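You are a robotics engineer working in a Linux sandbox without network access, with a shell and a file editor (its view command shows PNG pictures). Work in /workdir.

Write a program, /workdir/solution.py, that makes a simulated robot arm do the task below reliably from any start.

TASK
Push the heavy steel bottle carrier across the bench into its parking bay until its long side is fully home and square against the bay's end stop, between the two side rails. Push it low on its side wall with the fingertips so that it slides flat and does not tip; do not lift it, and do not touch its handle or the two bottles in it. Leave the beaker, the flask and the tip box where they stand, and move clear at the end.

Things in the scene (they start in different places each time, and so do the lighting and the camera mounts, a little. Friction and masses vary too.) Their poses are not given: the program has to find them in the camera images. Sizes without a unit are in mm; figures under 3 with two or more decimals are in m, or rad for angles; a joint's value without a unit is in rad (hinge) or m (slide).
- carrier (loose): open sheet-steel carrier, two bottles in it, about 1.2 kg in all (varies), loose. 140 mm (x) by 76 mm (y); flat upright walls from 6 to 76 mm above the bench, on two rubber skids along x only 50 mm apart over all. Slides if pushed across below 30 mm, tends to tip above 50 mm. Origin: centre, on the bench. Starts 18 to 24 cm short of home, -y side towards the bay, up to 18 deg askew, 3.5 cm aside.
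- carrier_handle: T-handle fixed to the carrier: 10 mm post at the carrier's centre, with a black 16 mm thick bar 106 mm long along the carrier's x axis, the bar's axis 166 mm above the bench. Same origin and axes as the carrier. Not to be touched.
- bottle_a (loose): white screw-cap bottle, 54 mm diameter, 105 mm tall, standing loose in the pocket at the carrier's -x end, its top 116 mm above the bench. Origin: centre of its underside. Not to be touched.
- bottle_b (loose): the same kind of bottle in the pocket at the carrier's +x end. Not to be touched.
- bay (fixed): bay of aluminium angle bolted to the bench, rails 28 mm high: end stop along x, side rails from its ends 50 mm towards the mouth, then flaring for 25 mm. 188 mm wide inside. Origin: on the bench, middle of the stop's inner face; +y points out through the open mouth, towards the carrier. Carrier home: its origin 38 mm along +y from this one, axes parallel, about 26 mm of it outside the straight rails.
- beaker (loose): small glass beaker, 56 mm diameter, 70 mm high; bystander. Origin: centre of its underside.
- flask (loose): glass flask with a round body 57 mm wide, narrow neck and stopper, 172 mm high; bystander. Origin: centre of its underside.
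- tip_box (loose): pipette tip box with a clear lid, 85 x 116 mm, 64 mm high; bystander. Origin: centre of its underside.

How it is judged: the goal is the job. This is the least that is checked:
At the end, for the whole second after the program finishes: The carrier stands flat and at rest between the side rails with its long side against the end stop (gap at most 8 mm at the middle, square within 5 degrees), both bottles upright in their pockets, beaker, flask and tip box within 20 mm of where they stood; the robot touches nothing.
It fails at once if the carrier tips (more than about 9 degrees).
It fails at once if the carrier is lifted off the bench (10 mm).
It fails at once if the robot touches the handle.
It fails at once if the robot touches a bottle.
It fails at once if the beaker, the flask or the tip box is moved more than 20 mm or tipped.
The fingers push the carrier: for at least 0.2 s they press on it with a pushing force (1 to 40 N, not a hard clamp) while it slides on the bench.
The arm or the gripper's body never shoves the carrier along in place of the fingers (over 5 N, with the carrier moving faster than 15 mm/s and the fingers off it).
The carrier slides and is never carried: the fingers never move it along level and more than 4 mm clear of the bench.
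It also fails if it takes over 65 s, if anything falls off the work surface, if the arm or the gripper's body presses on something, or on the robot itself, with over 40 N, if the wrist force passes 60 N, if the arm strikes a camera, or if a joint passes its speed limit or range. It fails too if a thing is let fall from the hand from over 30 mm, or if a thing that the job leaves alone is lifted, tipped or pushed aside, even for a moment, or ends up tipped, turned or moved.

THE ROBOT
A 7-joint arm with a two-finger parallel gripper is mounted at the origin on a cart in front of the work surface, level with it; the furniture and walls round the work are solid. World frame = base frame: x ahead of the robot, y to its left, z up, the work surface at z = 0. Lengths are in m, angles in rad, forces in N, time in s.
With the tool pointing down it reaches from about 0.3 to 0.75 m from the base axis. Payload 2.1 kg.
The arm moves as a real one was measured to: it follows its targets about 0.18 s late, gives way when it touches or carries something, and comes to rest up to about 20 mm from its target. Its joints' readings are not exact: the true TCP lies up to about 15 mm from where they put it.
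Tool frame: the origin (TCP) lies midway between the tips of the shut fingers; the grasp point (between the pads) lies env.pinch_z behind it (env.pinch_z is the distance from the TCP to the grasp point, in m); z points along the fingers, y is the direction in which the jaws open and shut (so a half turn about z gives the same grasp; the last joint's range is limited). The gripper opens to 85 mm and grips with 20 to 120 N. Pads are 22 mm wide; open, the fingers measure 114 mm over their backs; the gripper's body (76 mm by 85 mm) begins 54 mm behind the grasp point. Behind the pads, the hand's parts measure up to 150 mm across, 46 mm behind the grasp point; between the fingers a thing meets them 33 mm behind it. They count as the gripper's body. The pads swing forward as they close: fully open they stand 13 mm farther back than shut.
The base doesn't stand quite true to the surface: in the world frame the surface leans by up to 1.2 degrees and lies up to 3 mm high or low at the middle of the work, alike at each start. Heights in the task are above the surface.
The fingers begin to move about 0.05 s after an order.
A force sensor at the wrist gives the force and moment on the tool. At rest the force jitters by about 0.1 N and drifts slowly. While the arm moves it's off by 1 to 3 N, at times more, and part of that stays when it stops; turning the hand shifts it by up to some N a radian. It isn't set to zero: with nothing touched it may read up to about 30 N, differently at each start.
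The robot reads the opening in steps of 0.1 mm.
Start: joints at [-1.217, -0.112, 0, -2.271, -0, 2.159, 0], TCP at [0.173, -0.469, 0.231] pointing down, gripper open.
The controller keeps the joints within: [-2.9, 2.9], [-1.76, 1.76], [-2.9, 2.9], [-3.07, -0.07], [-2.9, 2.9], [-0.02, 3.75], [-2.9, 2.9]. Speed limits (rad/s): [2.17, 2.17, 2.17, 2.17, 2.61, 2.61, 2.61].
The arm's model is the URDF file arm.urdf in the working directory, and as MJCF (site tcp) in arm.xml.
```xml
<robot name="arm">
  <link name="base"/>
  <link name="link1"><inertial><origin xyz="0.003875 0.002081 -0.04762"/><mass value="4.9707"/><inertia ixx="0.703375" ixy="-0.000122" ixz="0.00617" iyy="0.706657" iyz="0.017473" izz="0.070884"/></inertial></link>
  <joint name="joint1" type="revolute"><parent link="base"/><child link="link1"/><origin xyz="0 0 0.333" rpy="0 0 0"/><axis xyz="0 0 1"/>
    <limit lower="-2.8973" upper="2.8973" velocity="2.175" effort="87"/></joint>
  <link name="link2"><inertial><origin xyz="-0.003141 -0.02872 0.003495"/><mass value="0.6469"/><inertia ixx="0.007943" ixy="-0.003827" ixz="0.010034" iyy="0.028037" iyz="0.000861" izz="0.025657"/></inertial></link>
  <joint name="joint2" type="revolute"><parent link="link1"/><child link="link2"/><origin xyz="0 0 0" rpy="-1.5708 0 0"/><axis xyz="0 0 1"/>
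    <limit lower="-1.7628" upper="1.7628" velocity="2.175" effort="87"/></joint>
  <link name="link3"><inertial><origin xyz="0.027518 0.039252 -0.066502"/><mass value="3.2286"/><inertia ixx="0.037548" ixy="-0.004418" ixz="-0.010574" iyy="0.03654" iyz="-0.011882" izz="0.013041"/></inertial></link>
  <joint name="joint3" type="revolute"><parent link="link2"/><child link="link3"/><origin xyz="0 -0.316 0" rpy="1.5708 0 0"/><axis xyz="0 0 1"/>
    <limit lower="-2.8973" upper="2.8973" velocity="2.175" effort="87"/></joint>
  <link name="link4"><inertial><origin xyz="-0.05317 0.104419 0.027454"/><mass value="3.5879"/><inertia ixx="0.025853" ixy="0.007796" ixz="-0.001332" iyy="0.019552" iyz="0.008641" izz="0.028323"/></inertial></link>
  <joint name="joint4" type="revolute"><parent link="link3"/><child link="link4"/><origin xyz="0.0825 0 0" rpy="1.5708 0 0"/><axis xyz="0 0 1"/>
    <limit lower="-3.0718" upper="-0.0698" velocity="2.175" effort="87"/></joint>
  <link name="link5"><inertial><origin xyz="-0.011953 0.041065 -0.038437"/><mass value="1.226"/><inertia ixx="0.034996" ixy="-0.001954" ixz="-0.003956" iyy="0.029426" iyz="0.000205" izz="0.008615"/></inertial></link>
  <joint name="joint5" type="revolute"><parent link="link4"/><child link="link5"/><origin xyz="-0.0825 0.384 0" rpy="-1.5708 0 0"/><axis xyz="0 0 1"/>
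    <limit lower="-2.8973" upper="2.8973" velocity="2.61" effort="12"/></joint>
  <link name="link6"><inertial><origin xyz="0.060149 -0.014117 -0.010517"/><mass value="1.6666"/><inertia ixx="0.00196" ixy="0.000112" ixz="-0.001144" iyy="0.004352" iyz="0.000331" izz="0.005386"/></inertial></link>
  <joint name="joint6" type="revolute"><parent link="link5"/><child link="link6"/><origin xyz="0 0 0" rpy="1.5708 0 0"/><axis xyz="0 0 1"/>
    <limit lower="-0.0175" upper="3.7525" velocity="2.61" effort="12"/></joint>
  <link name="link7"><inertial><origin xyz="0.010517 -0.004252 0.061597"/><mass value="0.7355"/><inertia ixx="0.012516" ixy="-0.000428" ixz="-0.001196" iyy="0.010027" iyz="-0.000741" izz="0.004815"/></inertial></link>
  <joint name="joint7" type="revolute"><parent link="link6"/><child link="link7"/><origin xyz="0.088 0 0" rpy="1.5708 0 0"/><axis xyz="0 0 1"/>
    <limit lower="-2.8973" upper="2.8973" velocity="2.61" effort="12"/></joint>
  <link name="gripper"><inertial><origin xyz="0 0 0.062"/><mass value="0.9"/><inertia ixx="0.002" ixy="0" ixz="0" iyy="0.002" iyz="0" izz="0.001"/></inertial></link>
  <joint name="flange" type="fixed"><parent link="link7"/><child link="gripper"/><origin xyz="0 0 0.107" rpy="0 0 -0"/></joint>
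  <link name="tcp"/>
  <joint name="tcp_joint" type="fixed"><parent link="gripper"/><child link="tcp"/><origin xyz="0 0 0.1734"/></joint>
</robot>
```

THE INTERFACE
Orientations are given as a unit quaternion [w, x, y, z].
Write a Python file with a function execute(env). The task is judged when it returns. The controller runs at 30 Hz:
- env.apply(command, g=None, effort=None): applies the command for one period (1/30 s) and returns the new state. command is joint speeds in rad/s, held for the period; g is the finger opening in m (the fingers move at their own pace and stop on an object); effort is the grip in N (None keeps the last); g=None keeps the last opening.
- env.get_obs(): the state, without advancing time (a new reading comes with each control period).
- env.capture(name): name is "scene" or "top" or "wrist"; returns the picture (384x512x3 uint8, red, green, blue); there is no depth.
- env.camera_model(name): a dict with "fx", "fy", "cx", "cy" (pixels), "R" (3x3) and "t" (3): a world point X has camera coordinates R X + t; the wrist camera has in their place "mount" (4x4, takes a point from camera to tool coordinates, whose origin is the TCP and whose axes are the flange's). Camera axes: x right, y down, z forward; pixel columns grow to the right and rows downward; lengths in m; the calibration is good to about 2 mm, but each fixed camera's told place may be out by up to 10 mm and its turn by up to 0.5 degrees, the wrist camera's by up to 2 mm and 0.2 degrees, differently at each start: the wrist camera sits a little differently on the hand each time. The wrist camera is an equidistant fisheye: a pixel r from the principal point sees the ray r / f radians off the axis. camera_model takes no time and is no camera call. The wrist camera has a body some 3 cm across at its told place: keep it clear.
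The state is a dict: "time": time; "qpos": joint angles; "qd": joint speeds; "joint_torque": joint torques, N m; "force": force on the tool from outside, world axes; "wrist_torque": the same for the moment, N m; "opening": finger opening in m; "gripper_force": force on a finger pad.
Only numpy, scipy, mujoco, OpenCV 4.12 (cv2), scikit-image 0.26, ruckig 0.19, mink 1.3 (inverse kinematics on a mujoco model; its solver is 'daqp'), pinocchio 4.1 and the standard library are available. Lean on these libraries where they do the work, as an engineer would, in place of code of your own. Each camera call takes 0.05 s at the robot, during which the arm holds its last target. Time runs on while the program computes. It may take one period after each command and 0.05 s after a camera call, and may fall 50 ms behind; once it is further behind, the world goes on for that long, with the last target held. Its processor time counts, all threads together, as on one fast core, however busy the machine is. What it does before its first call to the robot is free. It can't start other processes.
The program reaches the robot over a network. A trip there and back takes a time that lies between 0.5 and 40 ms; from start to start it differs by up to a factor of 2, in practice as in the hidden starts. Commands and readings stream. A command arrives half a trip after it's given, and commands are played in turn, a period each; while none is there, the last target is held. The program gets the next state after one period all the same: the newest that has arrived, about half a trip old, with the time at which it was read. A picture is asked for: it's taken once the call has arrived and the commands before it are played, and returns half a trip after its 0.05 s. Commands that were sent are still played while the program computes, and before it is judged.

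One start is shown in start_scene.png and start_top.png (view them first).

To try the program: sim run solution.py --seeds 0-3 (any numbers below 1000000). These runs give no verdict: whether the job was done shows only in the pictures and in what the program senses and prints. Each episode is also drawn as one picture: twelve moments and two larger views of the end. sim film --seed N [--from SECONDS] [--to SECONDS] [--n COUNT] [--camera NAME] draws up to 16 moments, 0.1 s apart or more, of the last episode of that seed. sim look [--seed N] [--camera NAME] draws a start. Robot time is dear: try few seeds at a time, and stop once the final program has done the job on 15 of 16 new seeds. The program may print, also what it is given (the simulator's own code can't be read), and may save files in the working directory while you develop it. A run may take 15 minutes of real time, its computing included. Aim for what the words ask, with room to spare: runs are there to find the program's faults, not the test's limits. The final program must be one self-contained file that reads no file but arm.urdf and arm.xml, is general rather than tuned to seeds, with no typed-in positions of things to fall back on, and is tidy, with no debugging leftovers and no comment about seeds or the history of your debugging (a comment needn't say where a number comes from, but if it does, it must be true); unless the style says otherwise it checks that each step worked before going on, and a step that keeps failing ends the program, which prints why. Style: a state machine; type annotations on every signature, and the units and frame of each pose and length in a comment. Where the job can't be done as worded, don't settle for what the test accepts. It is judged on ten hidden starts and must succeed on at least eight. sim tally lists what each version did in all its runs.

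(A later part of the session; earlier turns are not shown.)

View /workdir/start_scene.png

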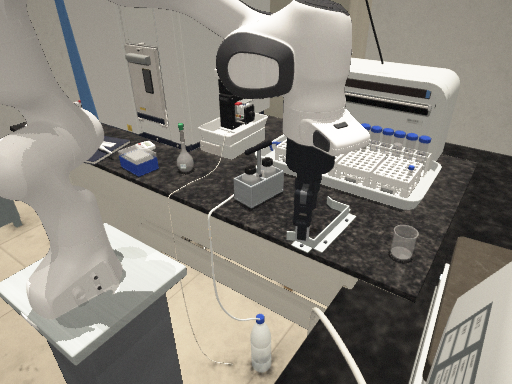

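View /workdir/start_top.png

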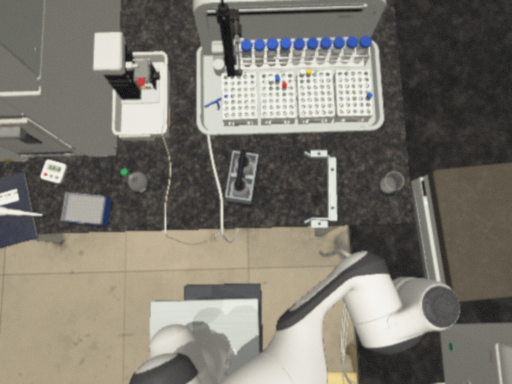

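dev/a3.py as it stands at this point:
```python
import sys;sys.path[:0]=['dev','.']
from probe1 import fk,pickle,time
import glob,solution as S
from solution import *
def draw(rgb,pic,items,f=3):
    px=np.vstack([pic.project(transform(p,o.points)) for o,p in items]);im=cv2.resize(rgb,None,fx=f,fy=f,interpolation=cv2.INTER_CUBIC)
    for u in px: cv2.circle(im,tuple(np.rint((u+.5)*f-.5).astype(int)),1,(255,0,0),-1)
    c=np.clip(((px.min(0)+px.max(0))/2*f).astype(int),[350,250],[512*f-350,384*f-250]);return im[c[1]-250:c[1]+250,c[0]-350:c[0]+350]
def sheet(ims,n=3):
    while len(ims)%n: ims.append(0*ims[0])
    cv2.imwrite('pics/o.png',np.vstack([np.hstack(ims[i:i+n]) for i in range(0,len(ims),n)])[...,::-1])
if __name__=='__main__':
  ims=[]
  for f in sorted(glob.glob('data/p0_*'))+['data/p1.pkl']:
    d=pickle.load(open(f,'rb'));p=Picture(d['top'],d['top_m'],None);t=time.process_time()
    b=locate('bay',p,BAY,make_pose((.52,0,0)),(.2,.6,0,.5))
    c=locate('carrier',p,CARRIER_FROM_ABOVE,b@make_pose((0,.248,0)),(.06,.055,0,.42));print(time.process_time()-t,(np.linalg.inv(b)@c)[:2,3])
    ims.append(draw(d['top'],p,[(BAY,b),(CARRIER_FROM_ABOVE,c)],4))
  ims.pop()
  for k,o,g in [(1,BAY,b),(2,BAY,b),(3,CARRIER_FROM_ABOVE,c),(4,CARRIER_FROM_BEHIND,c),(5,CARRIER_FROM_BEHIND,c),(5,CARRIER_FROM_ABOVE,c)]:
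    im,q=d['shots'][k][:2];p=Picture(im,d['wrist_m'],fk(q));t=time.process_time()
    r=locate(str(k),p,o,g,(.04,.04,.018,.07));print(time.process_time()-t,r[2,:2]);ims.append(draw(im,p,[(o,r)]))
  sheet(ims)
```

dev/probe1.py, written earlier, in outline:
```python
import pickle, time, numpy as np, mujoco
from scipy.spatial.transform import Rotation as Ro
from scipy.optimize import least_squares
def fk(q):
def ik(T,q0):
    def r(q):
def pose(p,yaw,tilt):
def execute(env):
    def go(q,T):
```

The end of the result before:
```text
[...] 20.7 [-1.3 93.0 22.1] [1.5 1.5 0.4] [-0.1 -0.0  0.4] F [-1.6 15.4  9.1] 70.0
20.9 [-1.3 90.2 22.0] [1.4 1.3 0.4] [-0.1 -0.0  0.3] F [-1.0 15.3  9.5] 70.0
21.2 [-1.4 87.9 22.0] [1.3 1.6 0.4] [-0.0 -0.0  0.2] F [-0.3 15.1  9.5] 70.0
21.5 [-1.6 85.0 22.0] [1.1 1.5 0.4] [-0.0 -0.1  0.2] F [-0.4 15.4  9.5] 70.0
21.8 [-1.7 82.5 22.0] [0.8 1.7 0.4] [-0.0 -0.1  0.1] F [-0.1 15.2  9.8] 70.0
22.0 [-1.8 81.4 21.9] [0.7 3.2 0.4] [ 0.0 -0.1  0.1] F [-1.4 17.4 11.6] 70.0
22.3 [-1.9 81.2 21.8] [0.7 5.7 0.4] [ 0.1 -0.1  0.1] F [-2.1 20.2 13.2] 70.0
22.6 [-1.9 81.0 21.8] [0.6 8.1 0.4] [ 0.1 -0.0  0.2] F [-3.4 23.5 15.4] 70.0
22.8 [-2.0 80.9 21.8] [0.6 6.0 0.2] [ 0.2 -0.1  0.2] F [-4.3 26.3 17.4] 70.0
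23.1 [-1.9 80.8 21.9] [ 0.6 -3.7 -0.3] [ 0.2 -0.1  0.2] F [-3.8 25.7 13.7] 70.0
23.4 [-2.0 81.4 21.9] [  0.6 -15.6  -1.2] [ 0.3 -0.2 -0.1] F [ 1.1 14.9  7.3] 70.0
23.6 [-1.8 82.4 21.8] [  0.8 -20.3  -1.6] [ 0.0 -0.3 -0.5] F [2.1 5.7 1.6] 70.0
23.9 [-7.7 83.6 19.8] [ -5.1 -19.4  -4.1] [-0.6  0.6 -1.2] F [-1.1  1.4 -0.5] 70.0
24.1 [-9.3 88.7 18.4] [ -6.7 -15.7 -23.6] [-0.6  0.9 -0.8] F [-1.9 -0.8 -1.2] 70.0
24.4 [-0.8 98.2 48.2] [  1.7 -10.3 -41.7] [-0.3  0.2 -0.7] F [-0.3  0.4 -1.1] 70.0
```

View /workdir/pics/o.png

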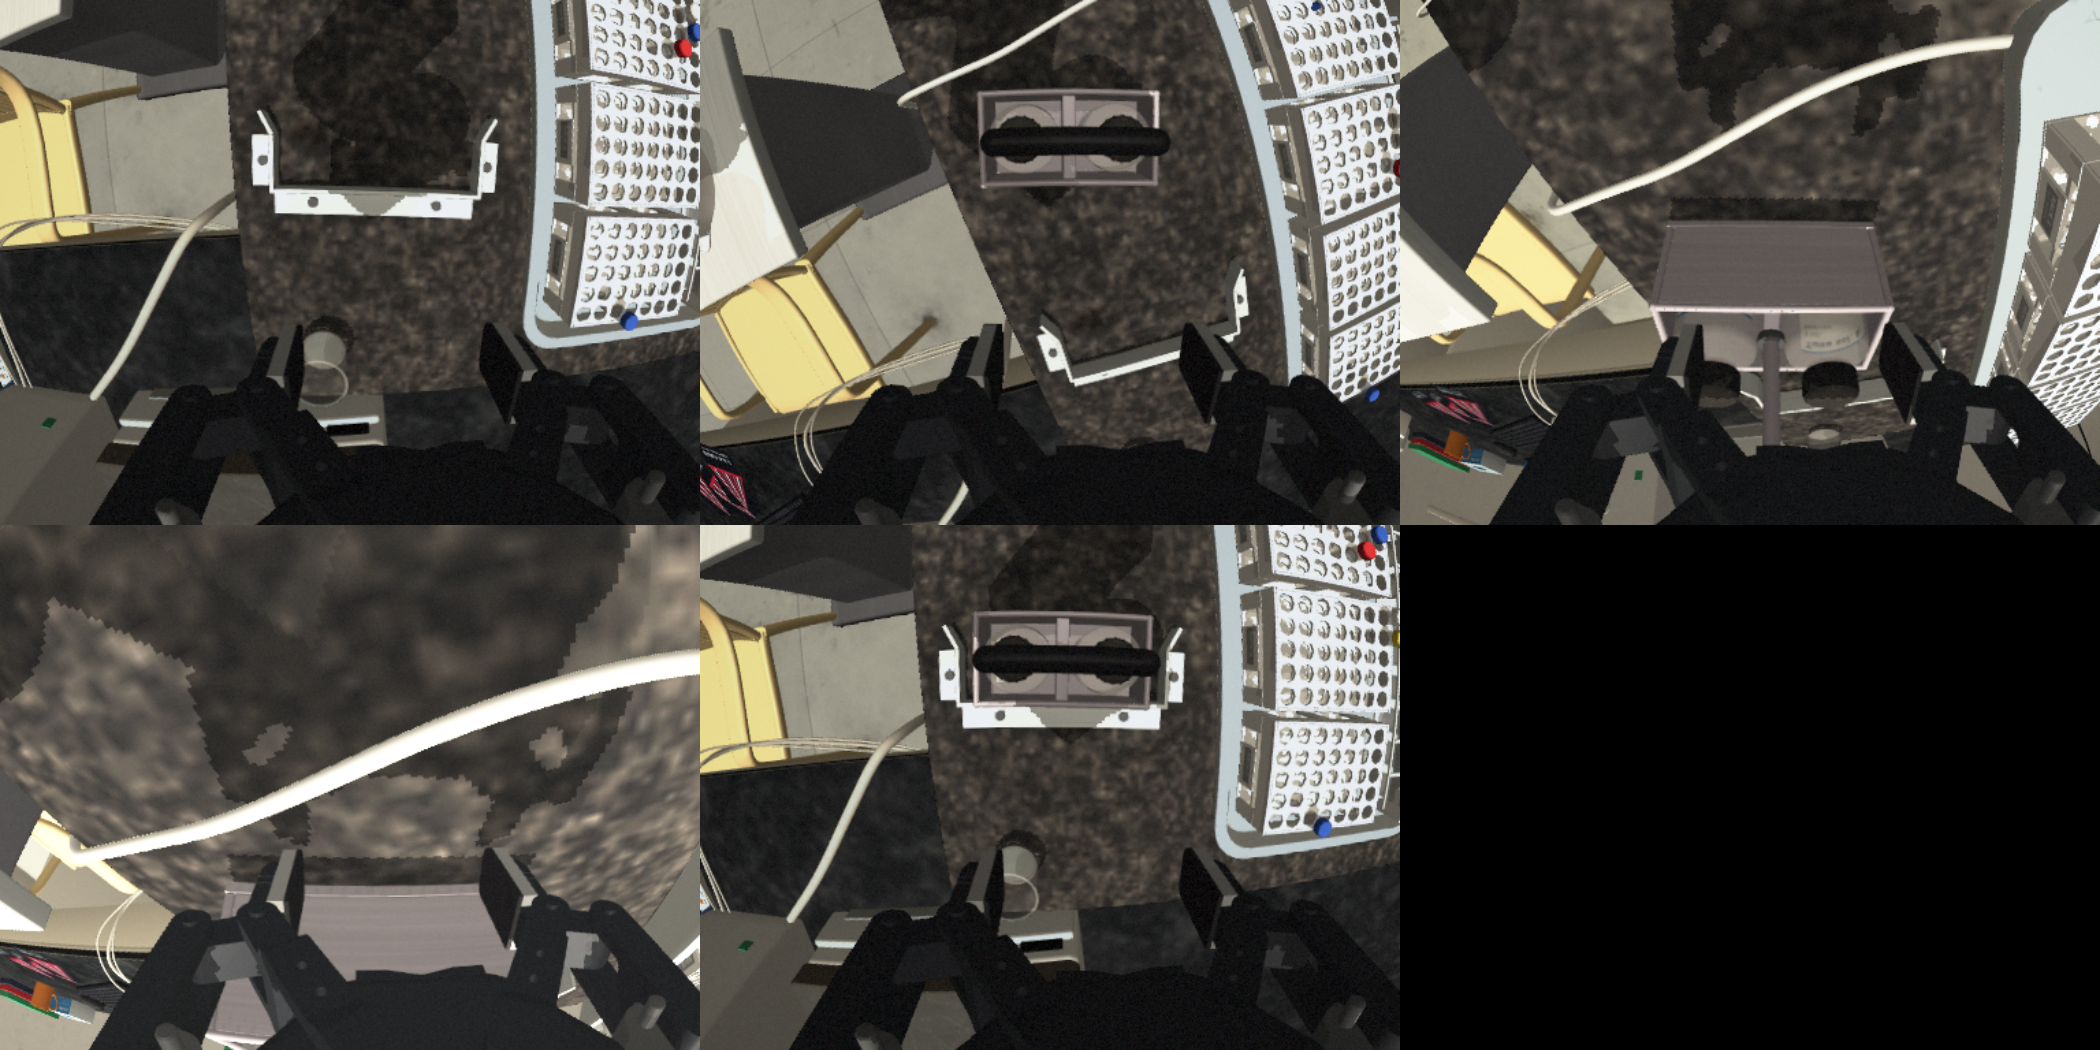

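```bash
cd /workdir; cat > dev/id.py <<'E'
from a3 import *
from probe1 import M,D
from scipy.signal import savgol_filter as sg
np.set_printoptions(precision=3,suppress=True,linewidth=170)
d=pickle.load(open(sorted(glob.glob('data/r_*'))[0],'rb'));L=d['log']
t=np.array([l[0]['time'] for l in L]);q=np.array([l[0]['qpos'] for l in L]);qd=np.array([l[0]['qd'] for l in L]);tau=np.array([l[0]['joint_torque'] for l in L])
c=q[0]+np.cumsum([l[1] for l in L],0)/30;F=np.array([l[0]['force']-l[3] for l in L])
print(np.diff(t)[:20])
G=[];J=[];MM=[]
for x in q:
    D.qpos[:]=x;D.qvel[:]=0;mujoco.mj_forward(M,D);G.append(D.qfrc_bias.copy());a=np.zeros((6,7));mujoco.mj_jacSite(M,D,a[:3],a[3:],0);J.append(a)
    m=np.zeros((7,7))
    for i in range(7): r=np.zeros(7);mujoco.mj_mulM(M,D,r,np.eye(7)[i]);m[i]=r
    MM.append(m)
G,J,MM=map(np.array,(G,J,MM));u=tau-G
for sh in (0,1,2,3):
    e=np.roll(c,sh,0)-q;cols=[]
    for v in (e,-qd):
        cols+=[v*np.eye(7)[j] for j in range(7)]+[np.einsum('nij,nik,nk->nj',J[:,s],J[:,s],v) for s in (slice(0,3),slice(3,6))]
    A=np.stack(cols,-1)[5:].reshape(-1,18);x=np.linalg.lstsq(A,u[5:].ravel(),rcond=None)[0];print(sh,x,np.std((A@x).reshape(-1,7)-u[5:],0))
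qdd=sg(qd,7,2,deriv=1,delta=1/30,axis=0);fr=u-np.einsum('nij,nj->ni',MM,qdd);free=(t<14)|(t>24.2)
for j in range(7):
    m=free&(abs(qd[:,j])>.015);print(j,np.linalg.lstsq(np.c_[np.sign(qd[m,j]),qd[m,j],np.ones(m.sum())],fr[m,j],rcond=None)[0],np.percentile(fr[free&~m,j],[2,98]))
for i in np.where((t>9.3)&(t<14))[0][::3]: print('%.2f'%t[i],qd[i,[0,1,3,5]],u[i,[0,1,3,5]],(c-q)[i,[0,1,3,5]])
E
python dev/id.py
```

```text
[0.033 0.033 0.033 0.033 0.033 0.033 0.033 0.033 0.033 0.033 0.033 0.033 0.033 0.033 0.033 0.033 0.033 0.033 0.033 0.033]
0 [ 60.487  41.95   60.989  21.634  24.893  23.893  11.152 311.068   2.277   9.935   8.672  -0.151   6.19    3.697   2.434   1.779  41.624  -0.874] [0.608 0.588 0.318 0.592 0.362 0.433 0.203]
1 [ 63.662  46.643  56.782  24.744  25.344  27.642  13.101 319.396   0.023   8.709   8.545   5.742   6.491   2.908   2.538   1.692  34.732  -1.04 ] [0.374 0.328 0.277 0.411 0.352 0.396 0.179]
2 [ 65.369  49.999  54.534  26.243  25.395  30.158  14.68  324.972  -2.234   7.006   7.827  12.199   6.143   2.011   2.135   1.422  26.695  -1.1  ] [0.327 0.217 0.34  0.333 0.356 0.375 0.173]
3 [ 66.383  51.761  54.53   26.02   25.436  31.197  15.884 327.493  -4.522   5.054   6.579  19.189   5.269   1.116   1.294   1.006  17.684  -1.085] [0.461 0.417 0.446 0.425 0.369 0.372 0.186]
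0 [ 0.883  0.938 -0.864] [-1.869  0.118]
1 [ 1.157  0.246 -1.46 ] [-2.8    0.143]
2 [ 0.679  3.864 -0.423] [-1.598  0.778]
3 [ 1.091 -0.06   1.202] [-0.073  2.234]
4 [0.854 0.057 0.106] [-0.778  0.923]
5 [ 0.578 -0.044  0.005] [-0.579  0.657]
6 [0.508 0.012 0.007] [-0.517  0.529]
9.33 [-0.003  0.022  0.003  0.021] [-1.519 -1.525  0.831  0.613] [-0.012 -0.01  -0.01   0.015]
9.43 [ 0.     0.002 -0.003  0.012] [-1.538 -1.438  0.819  0.584] [-0.012 -0.011 -0.009  0.014]
9.53 [ 0.002 -0.002  0.003  0.004] [-1.544 -1.505  0.97   0.635] [-0.013 -0.01  -0.007  0.014]
9.63 [-0.001  0.     0.001  0.014] [-1.552 -1.517  1.136  0.608] [-0.013 -0.006 -0.003  0.014]
9.73 [0.    0.001 0.001 0.025] [-1.626 -1.344  1.316  0.599] [-0.014 -0.001  0.002  0.015]
9.83 [-0.002 -0.    -0.002  0.032] [-1.705 -0.836  1.486  0.606] [-0.015  0.008  0.01   0.016]
9.93 [0.001 0.003 0.001 0.039] [-1.82  -0.212  1.654  0.557] [-0.016  0.019  0.019  0.016]
10.03 [-0.003  0.028  0.006  0.049] [-1.922  0.221  1.909  0.545] [-0.017  0.03   0.028  0.015]
10.13 [-0.008  0.078  0.04   0.043] [-1.927  0.46   1.68   0.501] [-0.017  0.036  0.027  0.013]
10.23 [-0.012  0.106  0.041  0.029] [-1.849  0.175  1.579  0.52 ] [-0.017  0.034  0.023  0.012]
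10.33 [-0.009  0.112  0.025  0.031] [-1.788 -0.595  1.961  0.598] [-0.016  0.025  0.02   0.01 ]
10.43 [-0.005  0.084  0.015  0.026] [-1.732 -1.288  2.327  0.607] [-0.016  0.014  0.017  0.007]
10.53 [0.001 0.035 0.012 0.005] [-1.781 -1.531  2.41   0.607] [-0.016  0.006  0.014  0.004]
10.63 [ 0.001 -0.003  0.009  0.003] [-1.757 -1.238  2.161  0.553] [-0.016  0.003  0.012  0.004]
10.73 [-0.001  0.001  0.013  0.001] [-1.779 -1.125  1.917  0.434] [-0.016  0.002  0.01   0.003]
10.83 [-0.002  0.001  0.001 -0.   ] [-1.765 -1.1    1.774  0.394] [-0.016  0.001  0.007  0.002]
10.93 [ 0. -0. -0. -0.] [-1.738 -1.014  1.61   0.346] [-0.017  0.     0.006  0.001]
11.03 [ 0.004  0.001 -0.    -0.002] [-1.777 -0.978  1.475  0.309] [-0.017 -0.     0.004  0.001]
11.13 [ 0.001  0.001 -0.     0.002] [-1.767 -0.953  1.305  0.206] [-0.017 -0.001  0.003 -0.   ]
11.23 [ 0.002 -0.004  0.002 -0.   ] [-1.758 -0.919  1.181  0.162] [-0.017 -0.002  0.002 -0.001]
11.33 [-0.001 -0.002  0.     0.   ] [-1.774 -0.856  1.029  0.129] [-0.017 -0.003  0.    -0.002]
11.43 [ 0.003  0.002 -0.002 -0.003] [-1.748 -0.816  0.883  0.054] [-0.017 -0.004 -0.001 -0.002]
11.53 [ 0.    -0.001 -0.     0.001] [-1.782 -0.794  0.707  0.01 ] [-0.018 -0.005 -0.003 -0.003]
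11.63 [ 0.001  0.002 -0.002 -0.002] [-1.786 -0.753  0.583 -0.091] [-0.018 -0.006 -0.004 -0.004]
11.73 [ 0.    -0.001  0.002 -0.001] [-1.799 -0.712  0.425 -0.104] [-0.018 -0.006 -0.006 -0.005]
11.83 [ 0.     0.001 -0.001  0.   ] [-1.767 -0.672  0.29  -0.172] [-0.018 -0.007 -0.007 -0.005]
11.93 [-0.     0.001  0.001  0.   ] [-1.764 -0.627  0.118 -0.235] [-0.018 -0.008 -0.009 -0.006]
12.03 [ 0.001  0.002  0.002 -0.002] [-1.81  -0.603 -0.012 -0.307] [-0.018 -0.009 -0.01  -0.007]
12.13 [ 0.001  0.001 -0.006  0.001] [-1.778 -0.642 -0.031 -0.344] [-0.019 -0.01  -0.011 -0.007]
12.23 [ 0.001 -0.001 -0.008 -0.   ] [-1.757 -0.759  0.002 -0.333] [-0.019 -0.011 -0.011 -0.008]
12.33 [-0.    -0.002 -0.008  0.   ] [-1.775 -0.859  0.063 -0.334] [-0.019 -0.011 -0.011 -0.009]
12.43 [ 0.    -0.    -0.006  0.   ] [-1.769 -0.941  0.073 -0.372] [-0.019 -0.012 -0.011 -0.01 ]
12.58 [ 0. -0.  0.  0.] [-1.788 -1.004  0.042 -0.396] [-0.019 -0.013 -0.012 -0.01 ]
12.68 [ 0.     0.001 -0.003 -0.002] [-1.821 -1.037 -0.014 -0.426] [-0.02  -0.015 -0.015 -0.011]
12.78 [ 0.     0.    -0.009  0.   ] [-1.912 -1.219 -0.125 -0.474] [-0.022 -0.02  -0.02  -0.011]
12.88 [-0.008 -0.001 -0.024 -0.005] [-2.01  -1.538 -0.2   -0.465] [-0.024 -0.026 -0.028 -0.01 ]
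12.98 [-0.015  0.    -0.04   0.002] [-2.069 -2.206 -0.165 -0.423] [-0.027 -0.035 -0.037 -0.008]
13.08 [-0.03  -0.008 -0.052  0.002] [-2.035 -3.072  0.005 -0.295] [-0.029 -0.045 -0.036 -0.006]
13.18 [-0.039 -0.039 -0.03   0.002] [-1.928 -4.194  0.969  0.052] [-0.03  -0.053 -0.032 -0.002]
13.28 [-0.045 -0.083  0.    -0.003] [-1.844 -3.764  0.588  0.095] [-0.03  -0.05  -0.031  0.002]
13.38 [-0.041 -0.087 -0.013  0.002] [-1.83  -2.002 -0.527 -0.071] [-0.03  -0.038 -0.034  0.006]
13.48 [-0.04  -0.041 -0.033  0.   ] [-1.899 -1.332 -0.749  0.058] [-0.03  -0.027 -0.034  0.011]
13.58 [-0.036  0.    -0.048 -0.001] [-1.847 -1.643 -0.291  0.315] [-0.029 -0.022 -0.031  0.016]
13.68 [-0.033  0.001 -0.045  0.003] [-1.739 -1.838  0.268  0.642] [-0.029 -0.021 -0.025  0.021]
13.78 [-0.03  -0.003 -0.021  0.037] [-1.691 -1.807  0.356  0.645] [-0.027 -0.019 -0.02   0.023]
13.88 [-0.022  0.001 -0.001  0.038] [-1.793 -1.614  0.239  0.563] [-0.025 -0.017 -0.017  0.02 ]
13.98 [-0.008  0.002 -0.     0.02 ] [-1.805 -1.401  0.177  0.533] [-0.024 -0.015 -0.015  0.018]
```

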